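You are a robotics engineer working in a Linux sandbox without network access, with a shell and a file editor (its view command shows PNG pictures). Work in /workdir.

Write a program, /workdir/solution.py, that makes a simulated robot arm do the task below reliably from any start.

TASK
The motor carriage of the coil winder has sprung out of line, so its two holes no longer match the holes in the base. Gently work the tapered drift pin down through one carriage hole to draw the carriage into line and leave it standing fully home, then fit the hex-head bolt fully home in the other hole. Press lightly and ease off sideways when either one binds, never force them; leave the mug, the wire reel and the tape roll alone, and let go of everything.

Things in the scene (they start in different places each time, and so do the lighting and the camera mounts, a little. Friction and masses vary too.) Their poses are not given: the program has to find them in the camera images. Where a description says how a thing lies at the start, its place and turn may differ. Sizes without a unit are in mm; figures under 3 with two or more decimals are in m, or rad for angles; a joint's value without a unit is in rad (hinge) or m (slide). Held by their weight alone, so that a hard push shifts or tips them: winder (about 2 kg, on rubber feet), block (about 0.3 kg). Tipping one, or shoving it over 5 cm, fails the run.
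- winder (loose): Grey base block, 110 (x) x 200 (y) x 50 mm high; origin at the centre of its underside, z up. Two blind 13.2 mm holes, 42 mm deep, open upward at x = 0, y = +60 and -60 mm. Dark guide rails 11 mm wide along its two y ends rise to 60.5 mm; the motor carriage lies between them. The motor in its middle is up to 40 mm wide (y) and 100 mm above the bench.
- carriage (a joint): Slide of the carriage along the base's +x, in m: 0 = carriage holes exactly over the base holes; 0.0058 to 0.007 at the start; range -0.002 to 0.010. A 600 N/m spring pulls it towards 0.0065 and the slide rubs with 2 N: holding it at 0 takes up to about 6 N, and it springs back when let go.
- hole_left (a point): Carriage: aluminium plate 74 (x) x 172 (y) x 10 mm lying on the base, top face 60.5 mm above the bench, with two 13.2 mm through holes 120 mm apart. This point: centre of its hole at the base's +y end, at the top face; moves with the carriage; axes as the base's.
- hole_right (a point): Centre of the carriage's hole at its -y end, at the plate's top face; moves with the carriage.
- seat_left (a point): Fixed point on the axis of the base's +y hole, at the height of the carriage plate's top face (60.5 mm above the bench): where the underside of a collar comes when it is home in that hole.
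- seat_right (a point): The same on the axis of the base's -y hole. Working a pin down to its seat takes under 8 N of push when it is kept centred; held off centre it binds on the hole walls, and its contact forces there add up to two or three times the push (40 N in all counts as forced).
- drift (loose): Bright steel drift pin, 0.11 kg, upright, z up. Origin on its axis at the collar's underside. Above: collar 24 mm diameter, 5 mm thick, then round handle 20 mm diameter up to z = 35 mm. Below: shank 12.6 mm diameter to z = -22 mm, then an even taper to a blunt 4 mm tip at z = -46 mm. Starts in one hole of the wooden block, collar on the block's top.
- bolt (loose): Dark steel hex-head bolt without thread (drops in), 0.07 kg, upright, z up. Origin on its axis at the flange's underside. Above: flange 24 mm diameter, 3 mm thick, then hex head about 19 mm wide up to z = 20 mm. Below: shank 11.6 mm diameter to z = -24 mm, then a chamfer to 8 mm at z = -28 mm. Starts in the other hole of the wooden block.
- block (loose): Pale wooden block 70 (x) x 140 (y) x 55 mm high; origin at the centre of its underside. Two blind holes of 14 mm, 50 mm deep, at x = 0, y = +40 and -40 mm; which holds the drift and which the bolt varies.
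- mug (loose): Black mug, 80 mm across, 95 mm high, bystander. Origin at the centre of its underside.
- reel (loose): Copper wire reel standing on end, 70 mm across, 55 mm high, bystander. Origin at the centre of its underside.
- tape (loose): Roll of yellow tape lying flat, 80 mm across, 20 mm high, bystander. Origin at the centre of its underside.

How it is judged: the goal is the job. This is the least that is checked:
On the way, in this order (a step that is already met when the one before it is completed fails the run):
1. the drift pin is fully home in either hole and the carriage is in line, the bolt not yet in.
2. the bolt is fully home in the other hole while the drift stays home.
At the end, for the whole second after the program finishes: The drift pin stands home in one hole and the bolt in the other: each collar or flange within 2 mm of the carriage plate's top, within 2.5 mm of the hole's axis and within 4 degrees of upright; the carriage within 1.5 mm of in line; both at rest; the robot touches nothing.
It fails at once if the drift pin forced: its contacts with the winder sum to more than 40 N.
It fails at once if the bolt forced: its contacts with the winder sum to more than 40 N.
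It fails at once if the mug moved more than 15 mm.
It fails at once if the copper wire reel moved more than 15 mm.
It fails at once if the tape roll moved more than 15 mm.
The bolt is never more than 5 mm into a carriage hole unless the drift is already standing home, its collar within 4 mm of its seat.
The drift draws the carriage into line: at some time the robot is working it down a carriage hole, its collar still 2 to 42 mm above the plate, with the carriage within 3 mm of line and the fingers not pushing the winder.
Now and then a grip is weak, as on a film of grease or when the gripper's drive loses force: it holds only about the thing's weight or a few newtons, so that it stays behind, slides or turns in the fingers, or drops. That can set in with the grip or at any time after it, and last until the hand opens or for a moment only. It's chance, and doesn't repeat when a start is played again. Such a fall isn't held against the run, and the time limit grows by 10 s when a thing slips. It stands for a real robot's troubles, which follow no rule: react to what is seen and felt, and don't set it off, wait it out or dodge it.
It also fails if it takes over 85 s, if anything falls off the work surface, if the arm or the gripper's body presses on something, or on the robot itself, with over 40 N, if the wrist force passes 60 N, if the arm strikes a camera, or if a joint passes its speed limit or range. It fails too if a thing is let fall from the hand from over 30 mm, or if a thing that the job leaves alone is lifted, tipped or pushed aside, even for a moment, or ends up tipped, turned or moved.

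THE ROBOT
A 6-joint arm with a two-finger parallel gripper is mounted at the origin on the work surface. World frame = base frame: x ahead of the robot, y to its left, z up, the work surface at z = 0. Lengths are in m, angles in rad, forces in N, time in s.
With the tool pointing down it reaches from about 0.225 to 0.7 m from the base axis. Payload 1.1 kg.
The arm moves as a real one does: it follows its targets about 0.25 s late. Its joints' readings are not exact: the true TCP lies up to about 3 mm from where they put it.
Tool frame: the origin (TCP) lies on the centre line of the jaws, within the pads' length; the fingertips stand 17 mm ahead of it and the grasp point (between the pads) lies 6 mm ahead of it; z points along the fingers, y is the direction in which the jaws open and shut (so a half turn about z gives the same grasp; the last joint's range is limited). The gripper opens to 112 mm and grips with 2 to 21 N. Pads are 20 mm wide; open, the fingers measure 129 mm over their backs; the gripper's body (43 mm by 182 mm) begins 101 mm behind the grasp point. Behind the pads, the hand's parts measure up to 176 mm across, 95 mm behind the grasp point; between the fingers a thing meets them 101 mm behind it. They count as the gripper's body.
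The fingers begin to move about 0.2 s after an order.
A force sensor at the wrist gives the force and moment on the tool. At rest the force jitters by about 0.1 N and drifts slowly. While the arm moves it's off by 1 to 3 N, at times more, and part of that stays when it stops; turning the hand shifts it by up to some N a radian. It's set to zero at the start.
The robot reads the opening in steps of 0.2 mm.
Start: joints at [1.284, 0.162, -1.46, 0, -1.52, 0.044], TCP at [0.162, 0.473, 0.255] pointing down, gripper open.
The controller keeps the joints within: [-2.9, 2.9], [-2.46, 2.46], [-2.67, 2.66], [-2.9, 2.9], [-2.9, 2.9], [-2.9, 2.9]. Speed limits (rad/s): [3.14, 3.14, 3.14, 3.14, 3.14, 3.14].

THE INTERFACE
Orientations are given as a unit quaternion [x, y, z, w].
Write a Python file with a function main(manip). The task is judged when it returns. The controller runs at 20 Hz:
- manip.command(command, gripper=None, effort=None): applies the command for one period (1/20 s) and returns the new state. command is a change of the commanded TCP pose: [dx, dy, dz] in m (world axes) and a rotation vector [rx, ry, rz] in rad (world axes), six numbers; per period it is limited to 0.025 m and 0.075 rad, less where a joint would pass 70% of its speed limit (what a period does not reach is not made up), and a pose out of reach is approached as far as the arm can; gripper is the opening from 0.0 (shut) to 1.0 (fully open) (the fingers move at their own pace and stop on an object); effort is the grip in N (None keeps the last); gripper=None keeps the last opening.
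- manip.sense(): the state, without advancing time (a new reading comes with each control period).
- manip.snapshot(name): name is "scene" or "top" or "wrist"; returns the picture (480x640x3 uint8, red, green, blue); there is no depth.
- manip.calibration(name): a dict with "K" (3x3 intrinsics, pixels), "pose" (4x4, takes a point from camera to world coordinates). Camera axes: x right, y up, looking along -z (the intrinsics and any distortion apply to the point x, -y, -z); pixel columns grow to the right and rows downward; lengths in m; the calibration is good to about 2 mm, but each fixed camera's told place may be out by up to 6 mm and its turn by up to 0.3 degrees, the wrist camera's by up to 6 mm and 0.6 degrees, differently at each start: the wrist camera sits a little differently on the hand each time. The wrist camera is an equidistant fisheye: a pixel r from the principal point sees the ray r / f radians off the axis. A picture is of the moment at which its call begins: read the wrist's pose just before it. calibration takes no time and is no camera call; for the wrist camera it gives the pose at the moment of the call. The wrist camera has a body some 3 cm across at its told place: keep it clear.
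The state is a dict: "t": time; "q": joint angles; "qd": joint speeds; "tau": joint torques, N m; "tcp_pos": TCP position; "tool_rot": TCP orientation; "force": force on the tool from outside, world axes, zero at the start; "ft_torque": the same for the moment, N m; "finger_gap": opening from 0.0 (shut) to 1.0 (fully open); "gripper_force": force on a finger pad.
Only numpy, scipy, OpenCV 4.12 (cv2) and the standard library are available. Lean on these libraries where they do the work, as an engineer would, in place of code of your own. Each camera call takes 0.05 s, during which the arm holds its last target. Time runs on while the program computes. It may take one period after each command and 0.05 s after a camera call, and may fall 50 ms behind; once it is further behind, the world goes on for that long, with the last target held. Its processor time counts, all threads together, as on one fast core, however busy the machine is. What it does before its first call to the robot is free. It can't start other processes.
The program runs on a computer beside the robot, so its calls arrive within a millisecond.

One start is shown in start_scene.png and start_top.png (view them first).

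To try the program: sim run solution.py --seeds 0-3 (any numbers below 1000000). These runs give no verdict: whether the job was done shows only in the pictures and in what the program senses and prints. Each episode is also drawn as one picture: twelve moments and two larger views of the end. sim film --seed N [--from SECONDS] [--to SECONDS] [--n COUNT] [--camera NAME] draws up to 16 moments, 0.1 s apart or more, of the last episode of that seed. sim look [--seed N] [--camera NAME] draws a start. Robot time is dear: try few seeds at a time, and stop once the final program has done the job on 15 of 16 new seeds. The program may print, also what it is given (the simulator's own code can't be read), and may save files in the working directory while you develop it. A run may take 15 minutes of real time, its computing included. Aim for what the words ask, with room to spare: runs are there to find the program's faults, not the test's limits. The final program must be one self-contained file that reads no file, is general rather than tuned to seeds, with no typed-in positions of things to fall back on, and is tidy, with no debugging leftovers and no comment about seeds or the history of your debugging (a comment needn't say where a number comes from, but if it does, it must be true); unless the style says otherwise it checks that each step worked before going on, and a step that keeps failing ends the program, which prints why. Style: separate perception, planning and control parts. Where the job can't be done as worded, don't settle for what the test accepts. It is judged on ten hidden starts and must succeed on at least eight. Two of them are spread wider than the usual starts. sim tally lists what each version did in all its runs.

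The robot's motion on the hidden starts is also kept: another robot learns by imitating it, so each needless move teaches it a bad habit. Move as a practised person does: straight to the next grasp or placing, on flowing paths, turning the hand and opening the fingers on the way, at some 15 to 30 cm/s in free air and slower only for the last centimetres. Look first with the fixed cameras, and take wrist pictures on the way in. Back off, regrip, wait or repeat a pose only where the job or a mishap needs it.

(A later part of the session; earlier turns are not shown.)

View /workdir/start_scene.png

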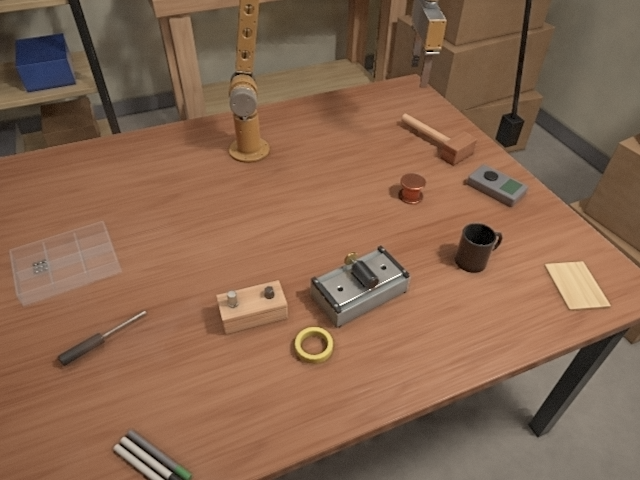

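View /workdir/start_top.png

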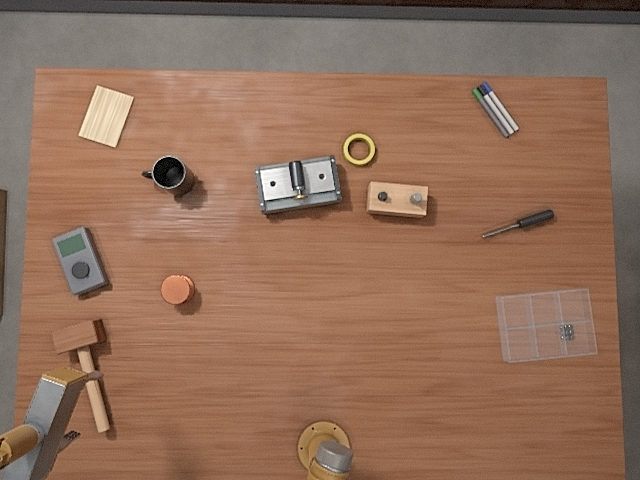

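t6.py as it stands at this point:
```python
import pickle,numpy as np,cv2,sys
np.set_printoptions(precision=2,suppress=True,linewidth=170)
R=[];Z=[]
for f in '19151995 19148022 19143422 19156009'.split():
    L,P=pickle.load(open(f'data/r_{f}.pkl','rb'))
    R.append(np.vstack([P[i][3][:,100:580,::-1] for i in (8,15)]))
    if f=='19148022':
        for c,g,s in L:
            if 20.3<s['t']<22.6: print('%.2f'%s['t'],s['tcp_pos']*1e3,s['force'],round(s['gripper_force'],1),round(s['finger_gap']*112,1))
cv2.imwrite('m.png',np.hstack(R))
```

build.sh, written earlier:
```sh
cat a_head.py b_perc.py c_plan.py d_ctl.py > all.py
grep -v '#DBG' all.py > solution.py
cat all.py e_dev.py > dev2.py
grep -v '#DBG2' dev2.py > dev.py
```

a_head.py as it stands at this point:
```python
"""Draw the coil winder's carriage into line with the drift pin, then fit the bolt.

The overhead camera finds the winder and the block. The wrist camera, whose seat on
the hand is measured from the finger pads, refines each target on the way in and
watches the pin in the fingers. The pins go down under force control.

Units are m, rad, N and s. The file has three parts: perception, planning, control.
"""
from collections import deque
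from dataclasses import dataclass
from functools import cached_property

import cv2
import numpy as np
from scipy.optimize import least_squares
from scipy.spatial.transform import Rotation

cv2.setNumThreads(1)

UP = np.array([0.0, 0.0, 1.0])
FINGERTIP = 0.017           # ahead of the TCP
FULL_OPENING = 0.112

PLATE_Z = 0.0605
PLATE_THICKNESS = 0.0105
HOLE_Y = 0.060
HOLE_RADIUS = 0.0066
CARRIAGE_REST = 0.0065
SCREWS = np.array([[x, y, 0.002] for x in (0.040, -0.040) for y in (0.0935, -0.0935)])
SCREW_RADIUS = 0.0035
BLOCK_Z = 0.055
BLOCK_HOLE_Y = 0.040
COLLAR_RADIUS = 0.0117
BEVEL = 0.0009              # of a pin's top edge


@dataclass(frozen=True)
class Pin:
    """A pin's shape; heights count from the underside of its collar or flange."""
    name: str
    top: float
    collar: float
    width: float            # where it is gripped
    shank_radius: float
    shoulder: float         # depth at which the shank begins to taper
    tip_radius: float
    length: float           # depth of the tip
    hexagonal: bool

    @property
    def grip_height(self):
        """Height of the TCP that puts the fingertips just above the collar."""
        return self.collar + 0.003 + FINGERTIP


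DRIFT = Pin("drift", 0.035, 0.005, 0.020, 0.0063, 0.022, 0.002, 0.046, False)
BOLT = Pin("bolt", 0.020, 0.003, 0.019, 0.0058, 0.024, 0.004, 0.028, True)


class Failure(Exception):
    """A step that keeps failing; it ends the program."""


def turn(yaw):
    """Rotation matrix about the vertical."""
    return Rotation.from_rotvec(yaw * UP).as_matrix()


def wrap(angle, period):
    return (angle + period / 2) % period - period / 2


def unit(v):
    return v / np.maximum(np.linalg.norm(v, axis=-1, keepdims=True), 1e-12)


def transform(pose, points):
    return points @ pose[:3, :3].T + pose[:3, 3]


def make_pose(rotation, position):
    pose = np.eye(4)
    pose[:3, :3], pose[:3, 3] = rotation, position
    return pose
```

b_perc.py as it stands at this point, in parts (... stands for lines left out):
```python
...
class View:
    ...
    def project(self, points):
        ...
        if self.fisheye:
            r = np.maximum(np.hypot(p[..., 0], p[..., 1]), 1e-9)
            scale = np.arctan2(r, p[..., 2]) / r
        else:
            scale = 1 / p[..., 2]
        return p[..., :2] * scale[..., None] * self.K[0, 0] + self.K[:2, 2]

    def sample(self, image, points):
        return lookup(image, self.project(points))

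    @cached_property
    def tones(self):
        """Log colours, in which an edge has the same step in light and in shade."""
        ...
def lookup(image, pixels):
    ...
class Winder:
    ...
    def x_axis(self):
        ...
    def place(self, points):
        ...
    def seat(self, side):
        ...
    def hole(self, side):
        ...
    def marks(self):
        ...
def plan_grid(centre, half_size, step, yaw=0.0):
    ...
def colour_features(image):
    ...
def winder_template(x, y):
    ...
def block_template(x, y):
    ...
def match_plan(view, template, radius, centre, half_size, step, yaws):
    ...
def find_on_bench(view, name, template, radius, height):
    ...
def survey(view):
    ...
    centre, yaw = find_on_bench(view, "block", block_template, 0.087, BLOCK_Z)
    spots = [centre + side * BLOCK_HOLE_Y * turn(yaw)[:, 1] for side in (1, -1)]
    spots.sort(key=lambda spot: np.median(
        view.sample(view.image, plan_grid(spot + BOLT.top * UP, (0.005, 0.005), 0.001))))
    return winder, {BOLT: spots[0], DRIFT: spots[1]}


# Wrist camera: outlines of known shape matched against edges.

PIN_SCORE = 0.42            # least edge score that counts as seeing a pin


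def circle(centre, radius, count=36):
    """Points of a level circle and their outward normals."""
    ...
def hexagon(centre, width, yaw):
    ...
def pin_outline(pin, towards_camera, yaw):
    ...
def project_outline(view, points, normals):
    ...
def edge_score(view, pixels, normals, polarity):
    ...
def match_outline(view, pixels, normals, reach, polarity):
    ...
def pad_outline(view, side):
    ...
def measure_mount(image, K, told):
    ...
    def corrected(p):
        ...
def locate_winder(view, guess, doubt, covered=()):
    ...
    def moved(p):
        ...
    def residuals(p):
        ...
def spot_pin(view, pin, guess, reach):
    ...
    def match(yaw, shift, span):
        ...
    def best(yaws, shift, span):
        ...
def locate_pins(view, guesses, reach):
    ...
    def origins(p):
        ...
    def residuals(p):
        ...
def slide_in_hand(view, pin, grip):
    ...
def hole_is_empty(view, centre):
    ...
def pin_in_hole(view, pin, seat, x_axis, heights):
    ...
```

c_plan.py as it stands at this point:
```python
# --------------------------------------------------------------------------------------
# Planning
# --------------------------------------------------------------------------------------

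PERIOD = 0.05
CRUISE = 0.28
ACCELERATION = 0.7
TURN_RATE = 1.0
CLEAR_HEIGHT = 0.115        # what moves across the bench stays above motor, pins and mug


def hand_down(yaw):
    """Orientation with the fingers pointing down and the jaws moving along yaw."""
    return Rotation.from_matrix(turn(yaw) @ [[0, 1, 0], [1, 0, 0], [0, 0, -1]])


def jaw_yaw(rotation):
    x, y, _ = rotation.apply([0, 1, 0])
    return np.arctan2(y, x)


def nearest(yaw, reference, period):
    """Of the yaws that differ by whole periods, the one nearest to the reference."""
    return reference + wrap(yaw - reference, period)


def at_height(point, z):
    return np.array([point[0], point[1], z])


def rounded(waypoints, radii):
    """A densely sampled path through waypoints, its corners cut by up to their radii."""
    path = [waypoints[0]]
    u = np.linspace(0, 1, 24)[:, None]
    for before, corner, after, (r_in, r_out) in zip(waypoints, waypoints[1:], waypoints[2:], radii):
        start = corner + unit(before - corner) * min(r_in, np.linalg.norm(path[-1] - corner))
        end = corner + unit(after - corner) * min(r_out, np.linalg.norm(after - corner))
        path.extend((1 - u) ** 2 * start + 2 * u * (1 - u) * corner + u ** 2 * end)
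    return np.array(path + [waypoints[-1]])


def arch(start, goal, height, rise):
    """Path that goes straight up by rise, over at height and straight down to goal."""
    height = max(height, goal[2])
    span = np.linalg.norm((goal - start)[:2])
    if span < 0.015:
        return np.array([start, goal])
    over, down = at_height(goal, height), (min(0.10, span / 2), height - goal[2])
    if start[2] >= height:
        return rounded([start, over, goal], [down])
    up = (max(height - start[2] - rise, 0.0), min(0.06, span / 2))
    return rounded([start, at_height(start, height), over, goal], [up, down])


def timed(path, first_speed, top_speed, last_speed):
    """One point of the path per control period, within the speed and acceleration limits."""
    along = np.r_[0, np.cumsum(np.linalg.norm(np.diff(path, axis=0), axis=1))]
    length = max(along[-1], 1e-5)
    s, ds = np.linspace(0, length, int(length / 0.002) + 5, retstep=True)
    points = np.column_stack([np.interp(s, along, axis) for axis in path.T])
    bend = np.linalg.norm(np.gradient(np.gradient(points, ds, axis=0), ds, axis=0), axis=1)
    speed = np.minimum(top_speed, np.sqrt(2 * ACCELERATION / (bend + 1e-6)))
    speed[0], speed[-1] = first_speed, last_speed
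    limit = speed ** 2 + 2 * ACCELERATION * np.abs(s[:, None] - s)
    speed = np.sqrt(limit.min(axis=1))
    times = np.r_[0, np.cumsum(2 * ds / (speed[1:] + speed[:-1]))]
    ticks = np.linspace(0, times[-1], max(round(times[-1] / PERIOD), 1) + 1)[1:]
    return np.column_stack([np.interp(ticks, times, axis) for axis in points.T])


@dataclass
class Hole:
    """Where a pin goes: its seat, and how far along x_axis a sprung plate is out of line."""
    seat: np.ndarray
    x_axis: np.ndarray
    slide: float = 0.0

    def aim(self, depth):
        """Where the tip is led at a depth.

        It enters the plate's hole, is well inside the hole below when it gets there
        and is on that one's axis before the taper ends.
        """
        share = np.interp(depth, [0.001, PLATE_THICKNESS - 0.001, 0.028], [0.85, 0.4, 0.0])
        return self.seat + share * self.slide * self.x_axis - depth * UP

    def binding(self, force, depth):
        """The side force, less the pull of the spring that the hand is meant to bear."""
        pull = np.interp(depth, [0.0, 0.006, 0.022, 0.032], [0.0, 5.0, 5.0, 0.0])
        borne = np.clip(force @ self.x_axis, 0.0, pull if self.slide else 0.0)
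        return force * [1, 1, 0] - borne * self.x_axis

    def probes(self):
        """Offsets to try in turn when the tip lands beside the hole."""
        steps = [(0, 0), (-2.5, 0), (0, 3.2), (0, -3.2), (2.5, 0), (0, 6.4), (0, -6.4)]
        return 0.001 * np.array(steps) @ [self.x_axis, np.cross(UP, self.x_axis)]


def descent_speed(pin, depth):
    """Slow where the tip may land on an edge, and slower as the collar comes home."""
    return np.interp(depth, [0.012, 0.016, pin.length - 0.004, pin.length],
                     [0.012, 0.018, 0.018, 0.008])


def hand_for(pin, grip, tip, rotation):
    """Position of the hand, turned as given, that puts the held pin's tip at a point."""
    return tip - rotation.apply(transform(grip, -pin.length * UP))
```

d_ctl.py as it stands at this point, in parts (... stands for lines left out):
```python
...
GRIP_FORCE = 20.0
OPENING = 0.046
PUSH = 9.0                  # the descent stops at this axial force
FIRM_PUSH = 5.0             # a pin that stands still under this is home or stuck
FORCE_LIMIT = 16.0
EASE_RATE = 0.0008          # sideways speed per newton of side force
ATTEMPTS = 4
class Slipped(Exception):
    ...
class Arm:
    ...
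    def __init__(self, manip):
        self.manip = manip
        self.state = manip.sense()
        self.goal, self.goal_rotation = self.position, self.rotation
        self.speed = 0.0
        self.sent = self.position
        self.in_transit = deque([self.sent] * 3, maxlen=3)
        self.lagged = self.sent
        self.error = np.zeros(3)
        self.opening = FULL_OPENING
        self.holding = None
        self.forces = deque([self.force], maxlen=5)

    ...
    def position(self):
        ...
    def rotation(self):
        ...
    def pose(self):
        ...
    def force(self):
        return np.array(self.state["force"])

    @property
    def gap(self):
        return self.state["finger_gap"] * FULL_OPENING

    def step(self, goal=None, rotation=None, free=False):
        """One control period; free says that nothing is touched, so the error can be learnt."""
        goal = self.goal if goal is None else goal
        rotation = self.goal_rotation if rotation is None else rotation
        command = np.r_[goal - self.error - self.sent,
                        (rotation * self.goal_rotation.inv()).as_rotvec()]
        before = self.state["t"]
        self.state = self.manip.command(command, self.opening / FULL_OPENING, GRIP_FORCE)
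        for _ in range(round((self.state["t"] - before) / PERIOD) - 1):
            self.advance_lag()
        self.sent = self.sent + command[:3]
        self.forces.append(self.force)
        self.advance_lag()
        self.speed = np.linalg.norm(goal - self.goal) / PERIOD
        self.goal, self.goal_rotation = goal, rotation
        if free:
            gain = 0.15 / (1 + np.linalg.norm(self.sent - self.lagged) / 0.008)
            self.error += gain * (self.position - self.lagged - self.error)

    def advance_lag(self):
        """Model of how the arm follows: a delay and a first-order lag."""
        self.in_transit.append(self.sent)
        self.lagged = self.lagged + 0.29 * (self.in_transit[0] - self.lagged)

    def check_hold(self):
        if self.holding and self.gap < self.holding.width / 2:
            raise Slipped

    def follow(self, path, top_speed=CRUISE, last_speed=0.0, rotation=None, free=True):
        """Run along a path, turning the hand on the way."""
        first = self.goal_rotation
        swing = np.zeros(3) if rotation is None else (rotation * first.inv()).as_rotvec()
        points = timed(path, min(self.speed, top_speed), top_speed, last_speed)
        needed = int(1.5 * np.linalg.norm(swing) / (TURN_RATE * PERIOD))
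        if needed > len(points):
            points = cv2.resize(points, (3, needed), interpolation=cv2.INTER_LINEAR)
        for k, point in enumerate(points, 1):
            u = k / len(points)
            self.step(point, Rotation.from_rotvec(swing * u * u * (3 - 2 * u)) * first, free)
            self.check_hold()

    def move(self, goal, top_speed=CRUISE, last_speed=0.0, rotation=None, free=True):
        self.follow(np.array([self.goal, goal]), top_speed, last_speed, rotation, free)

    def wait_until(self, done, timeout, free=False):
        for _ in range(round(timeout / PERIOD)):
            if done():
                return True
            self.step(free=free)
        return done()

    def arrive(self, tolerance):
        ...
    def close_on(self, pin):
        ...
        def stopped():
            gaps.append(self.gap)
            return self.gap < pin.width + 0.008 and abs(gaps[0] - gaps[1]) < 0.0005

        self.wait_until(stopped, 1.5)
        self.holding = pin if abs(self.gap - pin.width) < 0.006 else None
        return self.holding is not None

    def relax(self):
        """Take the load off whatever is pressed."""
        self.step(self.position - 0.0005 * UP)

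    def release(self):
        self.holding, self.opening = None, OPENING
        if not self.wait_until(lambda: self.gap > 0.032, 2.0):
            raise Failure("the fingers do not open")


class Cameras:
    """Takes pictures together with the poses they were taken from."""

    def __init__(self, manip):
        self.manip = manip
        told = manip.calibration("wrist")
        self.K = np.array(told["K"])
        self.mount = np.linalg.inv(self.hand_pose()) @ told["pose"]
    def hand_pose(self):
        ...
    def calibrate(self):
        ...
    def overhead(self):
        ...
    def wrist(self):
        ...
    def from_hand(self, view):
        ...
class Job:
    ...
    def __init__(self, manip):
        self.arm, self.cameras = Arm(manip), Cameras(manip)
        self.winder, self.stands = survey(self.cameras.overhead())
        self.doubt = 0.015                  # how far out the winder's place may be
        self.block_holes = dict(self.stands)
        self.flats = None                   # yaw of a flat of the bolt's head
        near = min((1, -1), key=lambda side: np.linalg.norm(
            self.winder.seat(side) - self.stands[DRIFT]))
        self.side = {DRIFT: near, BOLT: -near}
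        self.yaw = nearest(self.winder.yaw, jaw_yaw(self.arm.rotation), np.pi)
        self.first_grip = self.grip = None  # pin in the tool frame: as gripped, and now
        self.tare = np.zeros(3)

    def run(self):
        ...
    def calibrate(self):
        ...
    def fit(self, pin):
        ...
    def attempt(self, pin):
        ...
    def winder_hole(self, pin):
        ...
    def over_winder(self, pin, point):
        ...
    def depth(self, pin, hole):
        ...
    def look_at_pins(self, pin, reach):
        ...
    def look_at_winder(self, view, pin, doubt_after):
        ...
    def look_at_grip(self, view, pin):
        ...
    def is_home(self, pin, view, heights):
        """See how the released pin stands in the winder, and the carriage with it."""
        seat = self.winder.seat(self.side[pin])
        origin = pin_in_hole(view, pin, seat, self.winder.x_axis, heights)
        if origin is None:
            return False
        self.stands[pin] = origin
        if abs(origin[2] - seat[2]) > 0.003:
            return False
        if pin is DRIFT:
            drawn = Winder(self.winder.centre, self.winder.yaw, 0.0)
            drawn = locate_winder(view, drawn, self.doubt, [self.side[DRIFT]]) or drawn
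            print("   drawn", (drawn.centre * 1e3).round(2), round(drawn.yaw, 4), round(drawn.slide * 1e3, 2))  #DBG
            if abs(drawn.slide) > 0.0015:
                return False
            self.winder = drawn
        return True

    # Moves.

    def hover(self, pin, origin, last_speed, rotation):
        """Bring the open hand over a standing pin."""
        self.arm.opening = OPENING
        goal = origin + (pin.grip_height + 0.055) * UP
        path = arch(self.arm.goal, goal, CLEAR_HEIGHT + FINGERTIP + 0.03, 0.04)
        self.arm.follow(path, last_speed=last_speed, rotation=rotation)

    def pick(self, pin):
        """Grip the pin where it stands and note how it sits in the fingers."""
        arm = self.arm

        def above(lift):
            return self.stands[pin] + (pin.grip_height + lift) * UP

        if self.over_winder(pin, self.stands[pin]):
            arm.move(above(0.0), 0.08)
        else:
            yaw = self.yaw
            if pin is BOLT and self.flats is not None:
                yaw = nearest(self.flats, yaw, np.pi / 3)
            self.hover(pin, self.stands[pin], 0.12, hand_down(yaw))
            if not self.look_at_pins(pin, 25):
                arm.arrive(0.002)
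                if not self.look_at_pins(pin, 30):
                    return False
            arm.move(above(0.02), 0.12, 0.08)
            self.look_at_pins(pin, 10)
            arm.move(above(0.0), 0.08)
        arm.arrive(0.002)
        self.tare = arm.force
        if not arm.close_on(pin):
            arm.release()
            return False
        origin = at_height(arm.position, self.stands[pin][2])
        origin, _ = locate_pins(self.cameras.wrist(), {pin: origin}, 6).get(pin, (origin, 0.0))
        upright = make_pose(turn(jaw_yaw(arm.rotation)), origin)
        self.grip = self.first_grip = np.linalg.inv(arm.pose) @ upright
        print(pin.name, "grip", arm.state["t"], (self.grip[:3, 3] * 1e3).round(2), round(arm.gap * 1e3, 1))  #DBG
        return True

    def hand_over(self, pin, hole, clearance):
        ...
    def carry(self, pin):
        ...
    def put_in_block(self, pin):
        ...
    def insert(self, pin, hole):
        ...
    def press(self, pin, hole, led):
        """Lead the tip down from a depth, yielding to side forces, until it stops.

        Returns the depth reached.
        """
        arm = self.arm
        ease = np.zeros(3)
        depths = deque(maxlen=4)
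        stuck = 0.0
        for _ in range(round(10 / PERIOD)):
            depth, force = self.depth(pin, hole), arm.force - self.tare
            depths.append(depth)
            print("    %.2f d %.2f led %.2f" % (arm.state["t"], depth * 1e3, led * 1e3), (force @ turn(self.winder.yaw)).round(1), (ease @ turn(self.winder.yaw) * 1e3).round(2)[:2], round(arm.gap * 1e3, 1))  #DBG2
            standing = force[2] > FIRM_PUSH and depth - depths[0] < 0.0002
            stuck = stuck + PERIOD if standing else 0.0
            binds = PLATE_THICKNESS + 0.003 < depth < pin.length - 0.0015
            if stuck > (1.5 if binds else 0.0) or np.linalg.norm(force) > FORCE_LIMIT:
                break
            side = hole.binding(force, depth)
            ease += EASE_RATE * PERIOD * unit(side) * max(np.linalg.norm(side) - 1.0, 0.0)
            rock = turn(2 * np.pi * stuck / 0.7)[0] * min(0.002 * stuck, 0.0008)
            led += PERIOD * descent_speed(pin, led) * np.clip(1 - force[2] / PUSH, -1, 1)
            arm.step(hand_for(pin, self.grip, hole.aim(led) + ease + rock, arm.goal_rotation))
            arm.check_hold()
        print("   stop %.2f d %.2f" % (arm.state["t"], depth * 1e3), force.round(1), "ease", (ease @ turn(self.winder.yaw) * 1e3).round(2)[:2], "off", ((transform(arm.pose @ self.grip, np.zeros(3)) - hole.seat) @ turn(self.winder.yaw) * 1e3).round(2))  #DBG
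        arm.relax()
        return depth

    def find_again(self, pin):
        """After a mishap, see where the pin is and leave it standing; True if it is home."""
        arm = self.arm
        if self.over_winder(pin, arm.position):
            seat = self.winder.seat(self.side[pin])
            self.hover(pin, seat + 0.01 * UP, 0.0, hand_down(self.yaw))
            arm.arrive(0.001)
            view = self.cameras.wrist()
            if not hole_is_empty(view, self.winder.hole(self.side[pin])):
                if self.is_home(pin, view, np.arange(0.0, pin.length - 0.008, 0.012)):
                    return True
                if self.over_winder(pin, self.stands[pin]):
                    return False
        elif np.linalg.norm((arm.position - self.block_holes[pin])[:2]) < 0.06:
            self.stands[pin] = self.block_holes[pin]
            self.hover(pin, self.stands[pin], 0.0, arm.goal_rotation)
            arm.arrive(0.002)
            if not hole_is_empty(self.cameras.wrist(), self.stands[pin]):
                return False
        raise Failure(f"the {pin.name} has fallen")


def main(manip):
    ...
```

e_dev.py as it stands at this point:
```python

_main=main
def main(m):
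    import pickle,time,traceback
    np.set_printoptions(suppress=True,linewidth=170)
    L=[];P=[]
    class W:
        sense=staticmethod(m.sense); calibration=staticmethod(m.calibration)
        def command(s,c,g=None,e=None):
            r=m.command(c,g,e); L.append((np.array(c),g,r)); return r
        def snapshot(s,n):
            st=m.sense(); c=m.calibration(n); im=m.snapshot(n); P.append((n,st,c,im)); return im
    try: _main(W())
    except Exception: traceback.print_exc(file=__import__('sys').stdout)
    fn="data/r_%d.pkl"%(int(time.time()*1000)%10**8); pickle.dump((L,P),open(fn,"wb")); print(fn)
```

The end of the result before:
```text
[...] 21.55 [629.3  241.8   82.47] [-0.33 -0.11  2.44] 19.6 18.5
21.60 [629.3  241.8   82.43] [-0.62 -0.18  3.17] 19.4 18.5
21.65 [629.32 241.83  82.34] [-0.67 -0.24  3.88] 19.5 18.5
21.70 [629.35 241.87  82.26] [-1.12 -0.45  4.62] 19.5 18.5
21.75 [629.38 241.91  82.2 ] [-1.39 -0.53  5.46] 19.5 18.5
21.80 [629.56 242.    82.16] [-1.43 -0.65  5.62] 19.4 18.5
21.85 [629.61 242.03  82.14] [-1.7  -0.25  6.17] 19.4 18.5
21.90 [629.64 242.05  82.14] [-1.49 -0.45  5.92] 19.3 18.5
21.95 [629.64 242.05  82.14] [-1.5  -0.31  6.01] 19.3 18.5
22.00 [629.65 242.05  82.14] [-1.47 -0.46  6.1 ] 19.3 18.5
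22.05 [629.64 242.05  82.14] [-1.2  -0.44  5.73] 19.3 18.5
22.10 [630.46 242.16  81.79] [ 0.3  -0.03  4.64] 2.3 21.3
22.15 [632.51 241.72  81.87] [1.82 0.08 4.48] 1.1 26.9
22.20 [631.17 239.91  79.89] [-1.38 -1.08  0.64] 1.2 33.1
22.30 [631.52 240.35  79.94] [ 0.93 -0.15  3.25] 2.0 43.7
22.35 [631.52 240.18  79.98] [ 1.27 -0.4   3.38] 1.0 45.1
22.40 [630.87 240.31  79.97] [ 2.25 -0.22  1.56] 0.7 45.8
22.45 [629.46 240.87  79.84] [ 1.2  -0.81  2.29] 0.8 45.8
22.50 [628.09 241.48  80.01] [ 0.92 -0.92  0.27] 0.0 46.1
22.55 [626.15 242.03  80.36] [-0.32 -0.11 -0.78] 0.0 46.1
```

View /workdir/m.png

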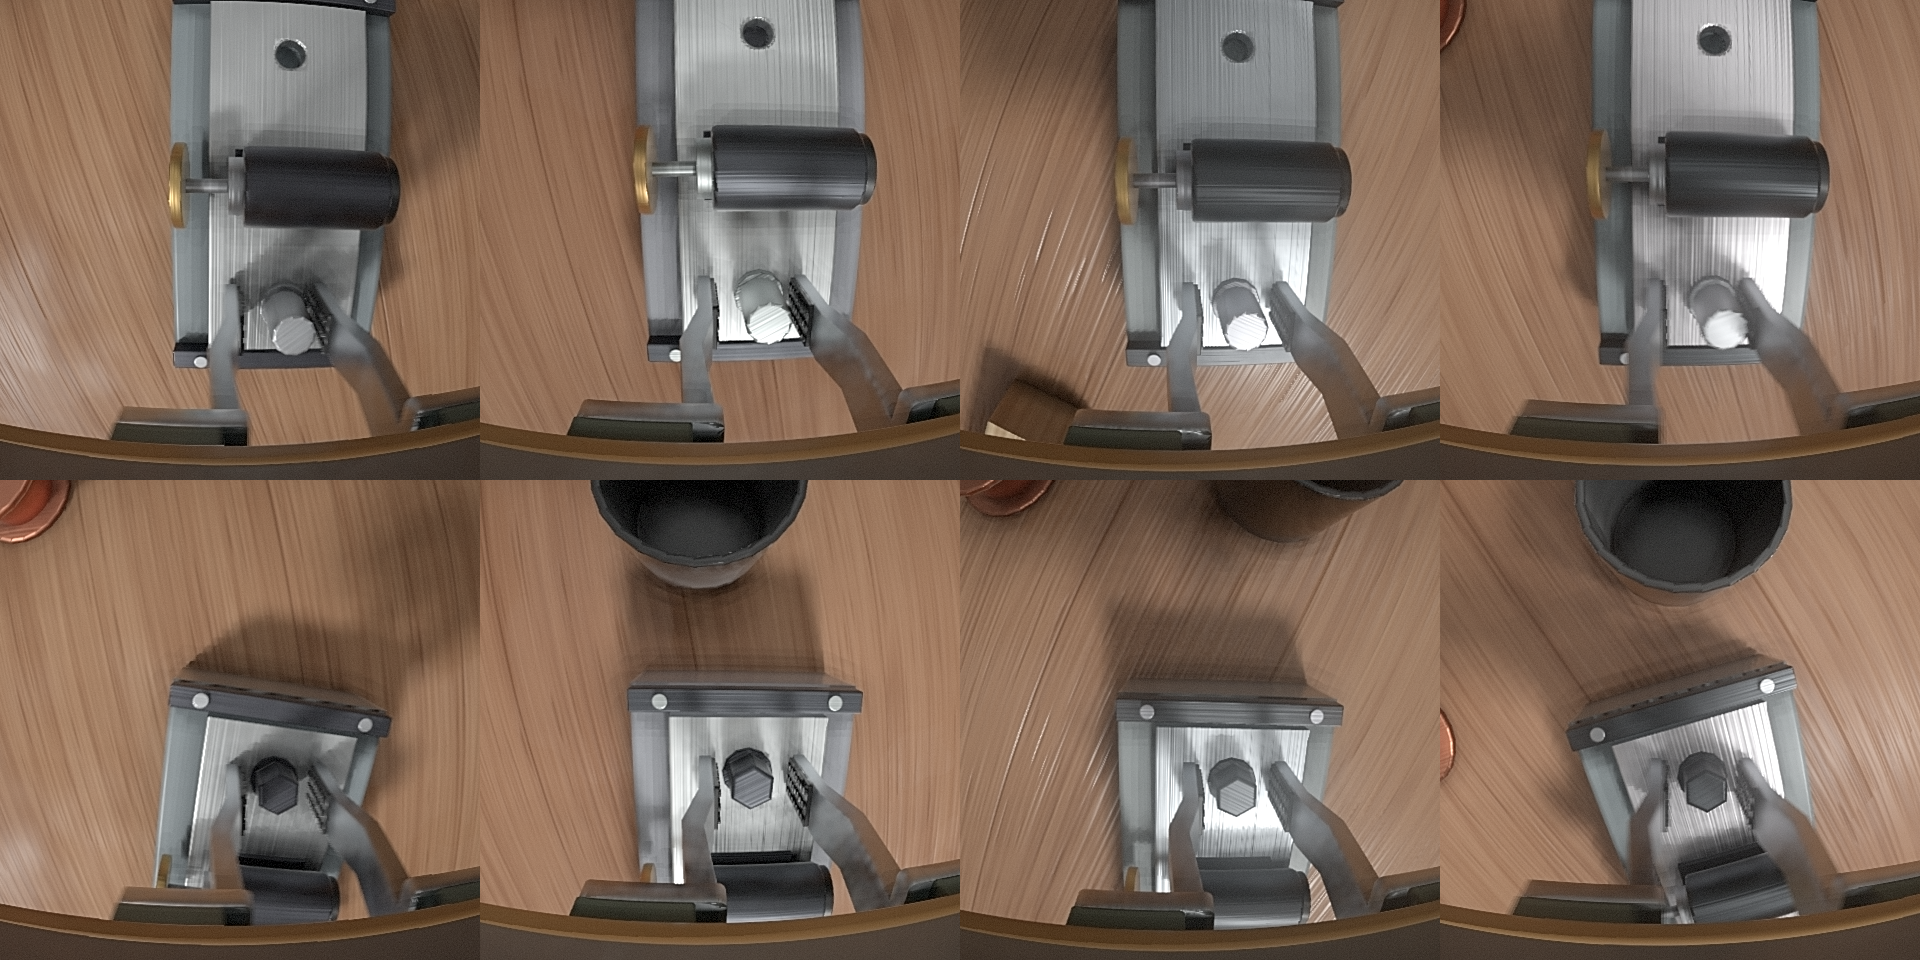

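```bash
cd /workdir; cat > t6.py <<'E'
import pickle,numpy as np,cv2,sys
np.set_printoptions(precision=2,suppress=True,linewidth=170)
for f,a,b in (('19148022',20.9,23),('19156009',9.9,11.8)):
    L,P=pickle.load(open(f'data/r_{f}.pkl','rb')); C=P[0][1]['tcp_pos'].copy()
    for c,g,s in L:
        C+=c[:3]
        if a<s['t']<b: print('%.2f'%s['t'],C*1e3,s['tcp_pos']*1e3,s['force'],round(s['finger_gap']*112,1),s['tau'][:3])
E
python3 t6.py
```

```text
20.95 [628.74 242.94  83.66] [629.24 241.77  87.21] [-0.32  0.21 -0.73] 18.5 [  0.66 -14.37   6.62]
21.00 [628.74 242.94  83.2 ] [629.24 241.77  86.44] [ 0.02  0.25 -0.58] 18.5 [  0.68 -14.38   6.61]
21.05 [628.74 242.94  82.79] [629.24 241.76  85.72] [-0.49 -0.13 -0.65] 18.5 [  0.56 -14.39   6.61]
21.10 [628.74 242.94  82.4 ] [629.24 241.76  85.08] [-0.63  0.22 -0.39] 18.5 [  0.57 -14.4    6.62]
21.15 [628.74 242.94  82.03] [629.25 241.75  84.51] [-0.83  0.11  0.11] 18.5 [  0.56 -14.4    6.6 ]
21.20 [628.74 242.94  81.67] [629.28 241.72  84.47] [-0.38 -0.06  0.37] 18.5 [  0.57 -13.72   6.19]
21.25 [628.74 242.94  81.33] [629.28 241.73  84.46] [-0.26 -0.48  0.83] 18.5 [  0.57 -13.36   5.98]
21.30 [628.74 242.94  81.01] [629.28 241.73  84.44] [-0.29 -0.18  1.29] 18.5 [  0.56 -13.04   5.8 ]
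21.35 [628.74 242.94  80.71] [629.29 241.73  84.41] [-0.13 -0.    2.08] 18.5 [  0.57 -12.64   5.54]
21.40 [628.74 242.94  80.44] [629.29 241.73  84.2 ] [-0.31  0.2   2.28] 18.5 [  0.55 -12.53   5.49]
21.45 [628.74 242.94  80.18] [629.29 241.76  83.68] [-0.22  0.3   2.18] 18.5 [  0.56 -12.67   5.55]
21.50 [628.74 242.94  79.92] [629.3  241.79  83.02] [-0.14 -0.23  1.64] 18.5 [  0.57 -12.72   5.56]
21.55 [628.74 242.94  79.63] [629.3  241.8   82.47] [-0.33 -0.11  2.44] 18.5 [  0.55 -12.63   5.45]
21.60 [628.74 242.94  79.38] [629.3  241.8   82.43] [-0.62 -0.18  3.17] 18.5 [  0.57 -11.97   5.08]
21.65 [628.74 242.94  79.16] [629.32 241.83  82.34] [-0.67 -0.24  3.88] 18.5 [  0.53 -11.59   5.02]
21.70 [628.74 242.94  78.98] [629.35 241.87  82.26] [-1.12 -0.45  4.62] 18.5 [  0.54 -11.17   4.87]
21.75 [628.74 242.94  78.82] [629.38 241.91  82.2 ] [-1.39 -0.53  5.46] 18.5 [  0.53 -10.75   4.72]
21.80 [628.74 242.94  78.71] [629.56 242.    82.16] [-1.43 -0.65  5.62] 18.5 [  0.52 -10.53   4.55]
21.85 [628.72 244.11  80.24] [629.61 242.03  82.14] [-1.7  -0.25  6.17] 18.5 [  0.6  -10.38   4.51]
21.90 [628.72 244.11  80.24] [629.64 242.05  82.14] [-1.49 -0.45  5.92] 18.5 [  0.57 -10.3    4.79]
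21.95 [628.72 244.11  80.24] [629.64 242.05  82.14] [-1.5  -0.31  6.01] 18.5 [  0.57 -10.26   5.03]
22.00 [628.72 244.11  80.24] [629.65 242.05  82.14] [-1.47 -0.46  6.1 ] 18.5 [  0.57 -10.23   5.22]
22.05 [628.72 244.11  80.24] [629.64 242.05  82.14] [-1.2  -0.44  5.73] 18.5 [  0.57 -10.2    5.35]
22.10 [628.72 244.11  80.24] [630.46 242.16  81.79] [ 0.3  -0.03  4.64] 21.3 [  0.57 -11.38   5.45]
22.15 [628.72 244.11  80.24] [632.51 241.72  81.87] [1.82 0.08 4.48] 26.9 [  0.58 -10.93   5.51]
22.20 [628.72 244.11  80.24] [631.17 239.91  79.89] [-1.38 -1.08  0.64] 33.1 [  1.07 -14.39   6.29]
22.30 [628.72 244.11  81.43] [631.52 240.35  79.94] [ 0.93 -0.15  3.25] 43.7 [  1.33 -11.93   6.01]
22.35 [628.47 244.31  83.73] [631.52 240.18  79.98] [ 1.27 -0.4   3.38] 45.1 [  1.51 -12.25   6.28]
22.40 [628.29 244.47  87.91] [630.87 240.31  79.97] [ 2.25 -0.22  1.56] 45.8 [  1.27 -13.1    6.78]
22.45 [628.22 244.57  93.7 ] [629.46 240.87  79.84] [ 1.2  -0.81  2.29] 45.8 [  1.43 -14.68   7.41]
22.50 [628.25 244.61 100.88] [628.09 241.48  80.01] [ 0.92 -0.92  0.27] 46.1 [  1.17 -17.06   8.03]
22.55 [628.34 244.62 108.1 ] [626.15 242.03  80.36] [-0.32 -0.11 -0.78] 46.1 [  0.5  -19.98   9.31]
22.60 [628.48 244.61 114.03] [625.02 242.65  82.49] [ 0.11 -0.33 -0.52] 46.1 [  0.51 -20.61   9.69]
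22.65 [628.65 244.58 118.39] [624.74 243.52  87.21] [-0.02  0.57 -0.92] 46.1 [  0.51 -19.81   9.29]
22.70 [628.83 244.51 120.8 ] [625.28 244.69  93.39] [-0.62  0.88 -0.64] 46.1 [  0.52 -19.05   8.9 ]
22.75 [628.99 244.4  122.3 ] [626.31 246.    99.76] [-0.45 -0.2  -0.57] 46.1 [  0.29 -18.54   8.63]
22.80 [629.13 244.21 122.58] [627.05 247.07 105.56] [-0.11 -0.03  0.69] 46.1 [ -0.21 -18.27   8.52]
22.85 [629.24 243.93 122.81] [627.38 247.47 110.31] [0.44 0.41 0.35] 46.1 [ -0.82 -18.18   8.5 ]
22.90 [629.36 243.58 122.97] [627.93 246.8  113.92] [0.12 0.02 0.13] 46.1 [ -0.53 -18.27   8.57]
22.95 [629.45 243.26 123.06] [628.29 246.17 116.54] [0.05 0.32 0.17] 46.1 [ -0.53 -18.41   8.67]
9.95 [502.75 111.91  91.17] [502.59 110.8   95.16] [ 4.5  -0.32  0.49] 19.7 [ 1.48 -8.41  4.  ]
10.00 [502.91 111.89  90.39] [502.6  110.82  94.27] [ 4.54 -0.22  0.44] 19.7 [ 1.44 -8.4   4.01]
10.05 [503.07 111.88  89.6 ] [502.62 110.84  93.42] [ 4.59 -0.28  0.8 ] 19.7 [ 1.4  -8.41  4.04]
10.10 [503.24 111.86  88.84] [502.65 110.85  92.56] [ 3.86 -0.66  1.24] 19.7 [ 1.35 -8.42  4.1 ]
10.15 [503.37 111.84  88.13] [502.68 110.87  91.71] [ 3.36 -0.76  0.88] 19.7 [ 1.29 -8.45  4.16]
10.20 [503.49 111.81  87.39] [502.71 110.88  90.87] [ 3.66 -0.15  0.51] 19.7 [ 1.21 -8.48  4.23]
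10.25 [503.61 111.8   86.61] [502.74 110.9   90.04] [ 3.24 -0.82  1.23] 19.7 [ 1.14 -8.51  4.31]
10.30 [503.72 111.77  85.9 ] [502.77 110.92  89.22] [ 2.92 -0.61  0.68] 19.7 [ 1.04 -8.54  4.38]
10.35 [503.82 111.74  85.19] [502.8  110.93  88.4 ] [ 2.99 -0.71  0.23] 19.7 [ 0.94 -8.58  4.5 ]
10.40 [503.92 111.72  84.52] [502.83 110.94  87.58] [ 2.43 -0.51  0.32] 19.7 [ 0.85 -8.63  4.6 ]
10.45 [504.   111.7   83.94] [502.85 110.96  86.79] [ 2.6  -1.11  0.44] 19.7 [ 0.73 -8.68  4.7 ]
10.50 [504.08 111.66  83.43] [502.88 110.97  86.02] [ 2.41 -0.77  0.54] 19.7 [ 0.63 -8.76  4.81]
10.55 [504.16 111.64  82.98] [502.9  110.98  85.28] [ 1.77 -0.48  0.74] 19.7 [ 0.49 -8.81  4.93]
10.60 [504.21 111.62  82.58] [502.93 110.97  84.88] [ 1.55 -0.99  2.14] 19.7 [ 0.35 -8.14  4.75]
10.65 [504.26 111.59  82.3 ] [502.96 110.97  84.84] [ 0.15 -1.3   3.89] 19.7 [ 0.22 -7.33  4.67]
10.70 [504.27 111.57  82.1 ] [502.96 110.97  84.82] [ 0.45 -1.48  4.91] 19.7 [ 0.07 -6.95  4.61]
10.75 [504.29 111.54  81.95] [502.96 110.97  84.8 ] [ 0.24 -1.31  5.43] 19.7 [ 0.04 -6.51  4.45]
10.80 [502.46 112.46  83.19] [502.96 110.95  84.79] [ 0.03 -1.01  6.37] 19.7 [-0.   -6.22  4.27]
10.85 [502.46 112.46  83.19] [502.96 110.95  84.79] [ 0.17 -1.19  6.55] 19.7 [ 0.38 -7.1   3.88]
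10.90 [502.46 112.46  83.19] [502.97 110.95  84.79] [-0.   -1.17  6.69] 19.7 [ 0.65 -7.86  3.63]
10.95 [502.46 112.46  83.19] [502.96 110.95  84.78] [-0.01 -1.18  7.21] 19.7 [ 0.79 -8.35  3.48]
11.00 [502.46 112.46  83.19] [502.96 110.95  84.77] [ 0.01 -1.01  7.54] 19.7 [ 0.9  -8.68  3.32]
11.05 [502.46 112.46  83.19] [502.78 112.55  82.91] [-0.61  2.58  3.23] 22.5 [ 0.93 -9.83  5.79]
11.10 [502.46 112.46  83.19] [500.71 113.    82.96] [-1.01  0.24  4.07] 27.8 [ 0.52 -9.3   4.21]
11.15 [502.46 112.46  83.19] [499.38 114.01  82.38] [-3.04  0.11  5.38] 34.1 [ 0.51 -9.51  5.13]
11.25 [502.46 112.46  84.49] [501.27 114.03  81.15] [-0.21  0.39  0.85] 44.1 [ -0.54 -10.31   5.87]
11.30 [502.69 112.06  87.09] [501.29 113.01  80.9 ] [-0.3  -0.32  0.06] 45.3 [ -0.53 -11.09   6.3 ]
11.35 [502.85 111.89  91.63] [501.41 112.06  81.21] [-0.09 -0.31  0.58] 45.8 [ -0.54 -12.53   7.1 ]
11.40 [502.94 111.85  97.84] [500.73 111.03  81.07] [ 0.22 -0.5  -0.55] 45.8 [ -0.52 -13.95   8.45]
11.45 [503.04 111.87 105.79] [499.43 110.19  82.08] [-0.12 -0.67 -0.29] 46.1 [ -0.37 -14.32   8.93]
11.50 [503.18 111.92 115.44] [498.54 109.91  85.17] [ 0.18  0.02 -0.14] 46.1 [ -0.56 -14.09   8.84]
11.55 [503.31 111.89 126.7 ] [499.21 109.92  89.96] [0.12 1.03 0.67] 46.1 [ -0.52 -14.16   8.78]
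11.60 [503.11 109.98 137.3 ] [500.71 110.17  96.37] [ 0.27 -0.03  0.97] 46.1 [ -0.54 -13.88   8.76]
11.65 [502.43 105.3  145.96] [502.52 110.49 104.09] [-0.92  0.39  0.29] 46.1 [ -0.59 -13.55   8.6 ]
11.70 [501.24  97.57 152.98] [503.63 110.56 112.53] [ 0.16 -0.18  0.79] 46.1 [ -0.59 -13.27   8.28]
11.75 [499.56  86.81 158.17] [503.48 110.23 120.93] [-0.1  -0.04  0.99] 46.1 [ -0.59 -13.18   8.35]
```

```bash
cd /workdir; python3 - <<'E'
def rep(s,a,b):
    assert s.count(a)==1,(s.count(a),a); return s.replace(a,b)
s=open('a_head.py').read()
s=rep(s,"    hexagonal: bool\n","    hexagonal: bool\n    rest_pitch: float       # rise of its axis towards the top when it lies on its side\n")
s=rep(s,"0.046, False)","0.046, False, -0.06)"); s=rep(s,"0.028, True)","0.028, True, -0.10)")
s=rep(s,"FULL_OPENING = 0.112","PAD_HALF_WIDTH = 0.010\nFULL_OPENING = 0.112")
open('a_head.py','w').write(s)

s=open('b_perc.py').read()
s=rep(s,'''    def sample(self''','''    def on_plane(self, pixel, z):
        """Where the ray of a pinhole camera's pixel meets a level plane."""
        ray = self.pose[:3, :3] @ (np.linalg.solve(self.K, [*pixel, 1.0]) * [1, -1, -1])
        return self.pose[:3, 3] + ray * (z - self.pose[2, 3]) / ray[2]

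    def sample(self''')
s=rep(s,'''# Wrist camera: outlines''','''def find_change(before, now, expected):
    """Pixel of the strongest change on the bench away from the expected points, or None."""
    step = now.tones - before.tones
    change = np.hypot(step.mean(axis=2), 1.5 * (step[..., 0] - step[..., 2]))
    bench = np.zeros(change.shape, np.uint8)
    corners = np.array([[0.2, -0.55, 0], [0.8, -0.55, 0], [0.8, 0.4, 0], [0.2, 0.4, 0]])
    cv2.fillConvexPoly(bench, now.project(corners).astype(np.int32), 1)
    for pixel in now.project(np.array(expected)):
        cv2.circle(bench, pixel.astype(int).tolist(), 9, 0, -1)
    _, peak, _, pixel = cv2.minMaxLoc(cv2.GaussianBlur(np.minimum(change, 0.8) * bench, (0, 0), 5))
    print("   change", round(peak, 2), pixel)  #DBG
    return pixel if peak > 0.12 else None


# Wrist camera: outlines''')
s+='''def carriage_slide(view, winder, side):
    """The carriage's slide as shown by its free hole, or None if that is not seen."""
    outline = project_outline(view, *circle(winder.hole(side), HOLE_RADIUS, 24))
    shift, score = match_outline(view, *outline, 16, 1)
    per_mm = view.project(winder.hole(side) + 0.001 * winder.x_axis) - view.project(winder.hole(side))
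    return winder.slide + 0.001 * shift @ per_mm / (per_mm @ per_mm) if score > 0.65 else None


def lying_pose(pin, middle, heading):
    """Pose of a pin on its side, its top towards heading, with the middle of its grip given."""
    rotation = turn(heading) @ Rotation.from_euler("y", np.pi / 2 - pin.rest_pitch).as_matrix()
    return make_pose(rotation, middle - rotation[:, 2] * pin.collar)


def lying_outline(pin, pose):
    """Silhouette of a lying pin seen from straight above."""
    profile = np.array([(0, pin.top), (pin.width / 2, pin.top), (pin.width / 2, pin.collar),
                        (COLLAR_RADIUS, pin.collar), (COLLAR_RADIUS, 0), (pin.shank_radius, 0),
                        (pin.shank_radius, -pin.shoulder), (pin.tip_radius, -pin.length),
                        (0, -pin.length)])
    points, normals = [], []
    for a, b in zip(profile, profile[1:]):
        for r, z in np.linspace(a, b, int(np.linalg.norm(b - a) / 0.002) + 2)[1:-1]:
            along_r, along_z = unit(b - a)
            points += [(0, r, z), (0, -r, z)]
            normals += [(0, -along_z, along_r), (0, along_z, along_r)]
    return transform(pose, np.array(points)), np.array(normals) @ pose[:3, :3].T


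def locate_lying(view, pin, guess):
    """Pose of a pin lying with its collar near guess, at guess's height; None if it is not seen."""
    def match(middle, heading, reach):
        outline = project_outline(view, *lying_outline(pin, lying_pose(pin, middle, heading)))
        shift, score = match_outline(view, *outline, reach, 0)
        return score, view.project(middle) + shift, heading

    middle, heading = guess, 0.0
    for headings, reach in ((np.arange(0, 360, 8), 36), (np.arange(-8, 9, 2), 5),
                            (np.arange(-1.5, 2, 0.75), 2.5)):
        score, pixel, heading = max((match(middle, heading + h, reach) for h in np.radians(headings)),
                                    key=lambda m: m[0])
        fit = least_squares(lambda p: view.project(guess + [*p, 0]) - pixel, np.zeros(2),
                            x_scale=0.001, method="lm")
        middle = guess + [*fit.x, 0]
    print("   lying", (middle * 1e3).round(1), round(np.degrees(heading)), round(score, 2))  #DBG
    return lying_pose(pin, middle, heading) if score > PIN_SCORE else None


'''
s=s.replace("with the middle of its grip given.","with its collar's middle given.").replace("rotation[:, 2] * pin.collar)","rotation[:, 2] * pin.collar / 2)")
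open('b_perc.py','w').write(s)

s=open('c_plan.py').read()
a=s.index('def hand_down'); b=s.index('def nearest')
s=s[:a]+'''def hand_rotation(attitude):
    """Orientation for (yaw, tilt): fingers down, jaws along yaw, then tilted about the jaws' axis."""
    yaw, tilt = attitude
    down = Rotation.from_matrix(turn(yaw) @ [[0, 1, 0], [1, 0, 0], [0, 0, -1]])
    return down * Rotation.from_euler("y", tilt)


'''+s[b:]
s=rep(s,"CLEAR_HEIGHT =","LYING_TILT = 0.44           # of the hand when it takes a lying pin\nCLEAR_HEIGHT =")
a=s.index('def hand_for')
s=s[:a]+'''def hand_for(pin, grip, tip, attitude):
    """Position of the hand, in an attitude, that puts the held pin's tip at a point."""
    return tip - hand_rotation(attitude).apply(transform(grip, -pin.length * UP))


def lying_grasp(pin, pose, floor, easy_yaw):
    """Hand position and attitude that take a lying pin by its top, leaning away from its tip.

    easy_yaw is the yaw at which the last joint is in the middle of its range.
    """
    axis = unit(pose[:3, 2] * [1, 1, 0])
    yaw = nearest(np.arctan2(axis[1], axis[0]) - np.pi / 2, easy_yaw, 2 * np.pi)
    attitude = np.array([yaw, -LYING_TILT])
    if abs(yaw - easy_yaw) > 2.3:
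        attitude = np.array([nearest(yaw, easy_yaw, np.pi), LYING_TILT])
    sin, cos = np.sin(LYING_TILT), np.cos(LYING_TILT)
    position = pose[:3, 3] + axis * (pin.collar + 0.002 + FINGERTIP * sin + PAD_HALF_WIDTH * cos)
    return at_height(position, floor + 0.002 + FINGERTIP * cos + PAD_HALF_WIDTH * sin), attitude


def upending(grip, outward, easy_yaw):
    """Attitude that holds a pin taken lying upright, with the wrist towards outward."""
    tilt = np.arctan2(grip[0, 2], -grip[2, 2])
    yaw = np.arctan2(outward[1], outward[0]) + np.sign(tilt) * np.pi / 2
    return np.array([nearest(yaw, easy_yaw, 2 * np.pi), tilt])


'''
open('c_plan.py','w').write(s)

s=open('d_ctl.py').read()
s=rep(s,'''        self.goal, self.goal_rotation = self.position, self.rotation
        self.speed = 0.0
        self.sent = self.position
''','''        jaws = self.rotation.apply([0, 1, 0])
        self.goal, self.attitude = self.position, np.array([np.arctan2(jaws[1], jaws[0]), 0.0])
        self.speed = 0.0
        self.sent, self.sent_rotation = self.position, self.rotation
        self.easy_turn = self.attitude[0] + self.state["q"][5] - self.state["q"][0]
''')
a=s.index('    def step(self'); b=s.index('    def advance_lag')
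s=s[:a]+'''    def easy_yaw(self, point):
        """The hand's yaw over a point at which the last joint is in the middle of its range."""
        return np.arctan2(point[1], point[0]) + self.easy_turn

    def step(self, goal=None, attitude=None, free=False):
        """One control period; free says that nothing is touched, so the error can be learnt."""
        goal = self.goal if goal is None else goal
        self.attitude = self.attitude if attitude is None else attitude
        position, rotation = goal - self.error, hand_rotation(self.attitude)
        command = np.r_[position - self.sent, (rotation * self.sent_rotation.inv()).as_rotvec()]
        before = self.state["t"]
        self.state = self.manip.command(command, self.opening / FULL_OPENING, GRIP_FORCE)
        for _ in range(round((self.state["t"] - before) / PERIOD) - 1):
            self.advance_lag()
        self.sent, self.sent_rotation = position, rotation
        self.advance_lag()
        self.forces.append(self.force)
        self.goal, self.speed = goal, np.linalg.norm(goal - self.goal) / PERIOD
        if free:
            lead, miss = self.sent - self.lagged, self.position - self.lagged - self.error
            miss -= lead * (lead @ miss) / (lead @ lead + 0.001 ** 2)   # along the way it is lag
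            self.error += 0.12 / (1 + np.linalg.norm(lead) / 0.008) * miss

'''+s[b:]
a=s.index('    def follow(self'); b=s.index('    def wait_until')
s=s[:a]+'''    def follow(self, path, top_speed=CRUISE, last_speed=0.0, attitude=None, free=True):
        """Run along a path, turning the hand on the way."""
        first = self.attitude
        swing = np.zeros(2) if attitude is None else attitude - first
        points = timed(path, min(self.speed, top_speed), top_speed, last_speed,
                       1.5 * np.linalg.norm(swing) / TURN_RATE)
        for k, point in enumerate(points, 1):
            u = k / len(points)
            self.step(point, first + swing * u * u * (3 - 2 * u), free)
            self.check_hold()

    def move(self, goal, top_speed=CRUISE, last_speed=0.0, attitude=None, free=True):
        self.follow(np.array([self.goal, goal]), top_speed, last_speed, attitude, free)

'''+s[b:]
a=s.index('    def relax(self'); b=s.index('class Cameras')
s=s[:a]+'''    def release(self):
        """Open the fingers, taking the push off in the time they need to respond."""
        self.holding, self.opening = None, OPENING
        self.step(at_height(self.goal, max(self.goal[2], self.position[2] + 0.002)))
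        if not self.wait_until(lambda: self.gap > OPENING - 0.006, 2.0):
            raise Failure("the fingers do not open")


'''+s[b:]
s=rep(s,"        arm.relax()\n","")
s=rep(s,'''        self.winder, self.stands = survey(self.cameras.overhead())
''','''        self.start = self.arm.goal, self.arm.attitude
        self.first_view = self.cameras.overhead()
        self.winder, self.stands = survey(self.first_view)
''')
s=rep(s,"nearest(self.winder.yaw, jaw_yaw(self.arm.rotation), np.pi)","nearest(self.winder.yaw, self.arm.attitude[0], np.pi)")
s=rep(s,"last_speed, rotation):","last_speed, yaw):"); s=rep(s,"last_speed=last_speed, rotation=rotation)","last_speed=last_speed, attitude=np.array([yaw, 0.0]))")
s=s.replace("hand_down(yaw))","yaw)").replace("hand_down(self.yaw))","self.yaw)").replace("0.0, arm.goal_rotation)","0.0, arm.attitude[0])").replace("goal_rotation","attitude").replace("turn(jaw_yaw(arm.rotation))","turn(arm.attitude[0])")
a=s.index('            drawn = Winder('); b=s.index('        return True\n\n    # Moves')
s=s[:a]+'''            slide = carriage_slide(view, self.winder, self.side[BOLT])
            print("   carriage", slide)  #DBG
            if slide is not None and abs(slide) > 0.002:
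                return False
            self.winder.slide = HOLE_RADIUS * 2 - DRIFT.shank_radius * 2
'''+s[b:]
s=rep(s,'''        raise Failure(f"the {pin.name} has fallen")
''','''        print(f"The {pin.name} has fallen.")
        self.stand_up(pin)
        return False

    def find_fallen(self, pin):
        """Pose of the fallen pin and the height of what it lies on."""
        arm = self.arm
        arm.follow(arch(arm.goal, self.start[0], self.start[0][2], 0.06), attitude=self.start[1])
        arm.arrive(0.001)
        moved = [at + 0.015 * UP for at in self.block_holes.values()]
        if pin is BOLT:
            moved += [self.winder.hole(1), self.winder.hole(-1)]
            moved += list(self.winder.place([[x, 0, 0.02] for x in np.arange(-0.05, 0.06, 0.02)]))
        pixel = find_change(self.first_view, self.cameras.overhead(), moved)
        if pixel is None:
            raise Failure(f"the fallen {pin.name} is not to be seen")
        floor = self.block_holes[pin][2] - BLOCK_Z
        guess = self.first_view.on_plane(pixel, floor + COLLAR_RADIUS)
        attitude = np.array([self.yaw, 0.0])
        goal = at_height(guess - hand_rotation(attitude).apply(self.cameras.mount[:3, 3]),
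                         CLEAR_HEIGHT + FINGERTIP + 0.01)
        arm.follow(arch(arm.goal, goal, 0.18, 0.0), attitude=attitude)
        arm.arrive(0.001)
        pose = locate_lying(self.cameras.wrist(), pin, guess)
        if pose is None:
            raise Failure(f"the wrist camera does not make out the fallen {pin.name}")
        return pose, floor

    def stand_up(self, pin):
        """Take the fallen pin from where it lies and stand it in the block."""
        arm = self.arm
        pose, floor = self.find_fallen(pin)
        goal, attitude = lying_grasp(pin, pose, floor, arm.easy_yaw(pose[:3, 3]))
        arm.move(at_height(goal, arm.goal[2]), attitude=attitude)
        arm.move(goal + 0.03 * UP, 0.15, 0.04)
        arm.move(goal, 0.04)
        arm.arrive(0.001)
        if not arm.close_on(pin):
            raise Failure(f"the fallen {pin.name} was not gripped")
        self.grip = self.first_grip = np.linalg.inv(arm.pose) @ pose
        print("   lying grip", (self.grip[:3, 3] * 1e3).round(1), self.grip[:3, 2].round(2), round(arm.gap * 1e3, 1), arm.state["q"].round(2))  #DBG
        hole = self.block_holes[pin]
        outward = unit(np.cross(UP, hole))
        outward *= np.sign(outward @ (hole - self.winder.centre))
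        height = CLEAR_HEIGHT + pin.length + pin.top
        arm.move(at_height(goal, height), 0.2)
        arm.move(at_height(hole, height), attitude=upending(self.grip, outward, arm.easy_yaw(hole)))
        print("   upended", arm.state["q"].round(2))  #DBG
        self.put_in_block(pin)
        arm.move(at_height(arm.goal, height), 0.2)
        self.stands[pin], self.flats = hole, None
''')
open('d_ctl.py','w').write(s)
s=open('c_plan.py').read()
s=rep(s,"top_speed, last_speed):","top_speed, last_speed, least_time):")
s=rep(s,"max(round(times[-1] / PERIOD), 1)","round(max(times[-1], least_time, PERIOD) / PERIOD)")
open('c_plan.py','w').write(s)

s=open('e_dev.py').read()
s=rep(s,"            r=m.command(c,g,e)","            g,e=inject(m.sense(),g,e,I)\n            r=m.command(c,g,e)")
s=rep(s,"L=[];P=[]","L=[];P=[];I={}")
s="\ndef inject(s,g,e,I): return g,e\n"+s
open('e_dev.py','w').write(s)
E
cat > inj.sh <<'E'
# usage: inj.sh out.py grip_number delay_after_grip
cat dev.py > $1; cat >> $1 <<F

def inject(s,g,e,I):
    held=g==0 and s['gripper_force']>10
    if held and not I.get('held'): I['n']=I.get('n',0)+1; I['t']=s['t']
    if g>0 or held: I['held']=held
    if I.get('n')==$2 and g==0 and $3<s['t']-I['t']<$3+0.21: return 0.24,e
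    return g,e
F
E
python3 - <<'E'
import sys; sys.path.insert(0,'/workdir')
import os; os.chdir('/workdir'); os.system('sh build.sh')
from all import *
for h in (0.3,1.6,-1.6,3):
    pose=lying_pose(DRIFT,np.array([.5,0,.0117]),h); p,a=lying_grasp(DRIFT,pose,0,-1.2); H=make_pose(hand_rotation(a).as_matrix(),p); G=np.linalg.inv(H)@pose
    u=upending(G,np.array([0,-1,0]),-1.5); print(pose[:3,2].round(2),a,H[:3,2].round(2),p,u,hand_rotation(u).apply(G[:3,2]).round(2),hand_rotation(u).apply([0,0,-1]).round(2))
import pickle
L,P=pickle.load(open('data/r_19156009.pkl','rb'))
for c,g,s in L[::60]:
    j=Rotation.from_quat(s['tool_rot']).apply([0,1,0]); print(np.arctan2(j[1],j[0])+s['q'][5]-s['q'][0],np.arctan2(j[1],j[0])-s['q'][5]-s['q'][0])
E
```

```text
[ 0.95  0.29 -0.06] [-1.27079633 -0.44      ] [-0.41 -0.13 -0.9 ] [0.5198643  0.00614475 0.02164017] [0.         1.19079633] [ 0. -0.  1.] [ 0.   -0.93  0.37]
[-0.03  1.   -0.06] [ 0.02920367 -0.44      ] [ 0.01 -0.43 -0.9 ] [0.49939285 0.02078412 0.02164017] [0.         1.19079633] [-0.  0.  1.] [ 0.   -0.93  0.37]
[-0.03 -1.   -0.06] [-3.17079633 -0.44      ] [ 0.01  0.43 -0.9 ] [ 0.49939285 -0.02078412  0.02164017] [0.         1.19079633] [0. 0. 1.] [ 0.   -0.93  0.37]
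[-0.99  0.14 -0.06] [-1.71238898  0.44      ] [ 0.42 -0.06 -0.9 ] [0.4794151  0.00293431 0.02164017] [-3.14159265 -1.19079633] [0. 0. 1.] [ 0.   -0.93  0.37]
-1.5709445637876034 -1.6583700029284276
-1.5694369658138758 1.3974936561821834
-1.570150808249364 0.47358848646290963
-1.568726597343848 0.4164440463238488
-1.5698154587556803 0.7847080265779447
-1.5699437329672739 0.6328561179637942
-1.5693363744156734 -0.4885208180001738
```

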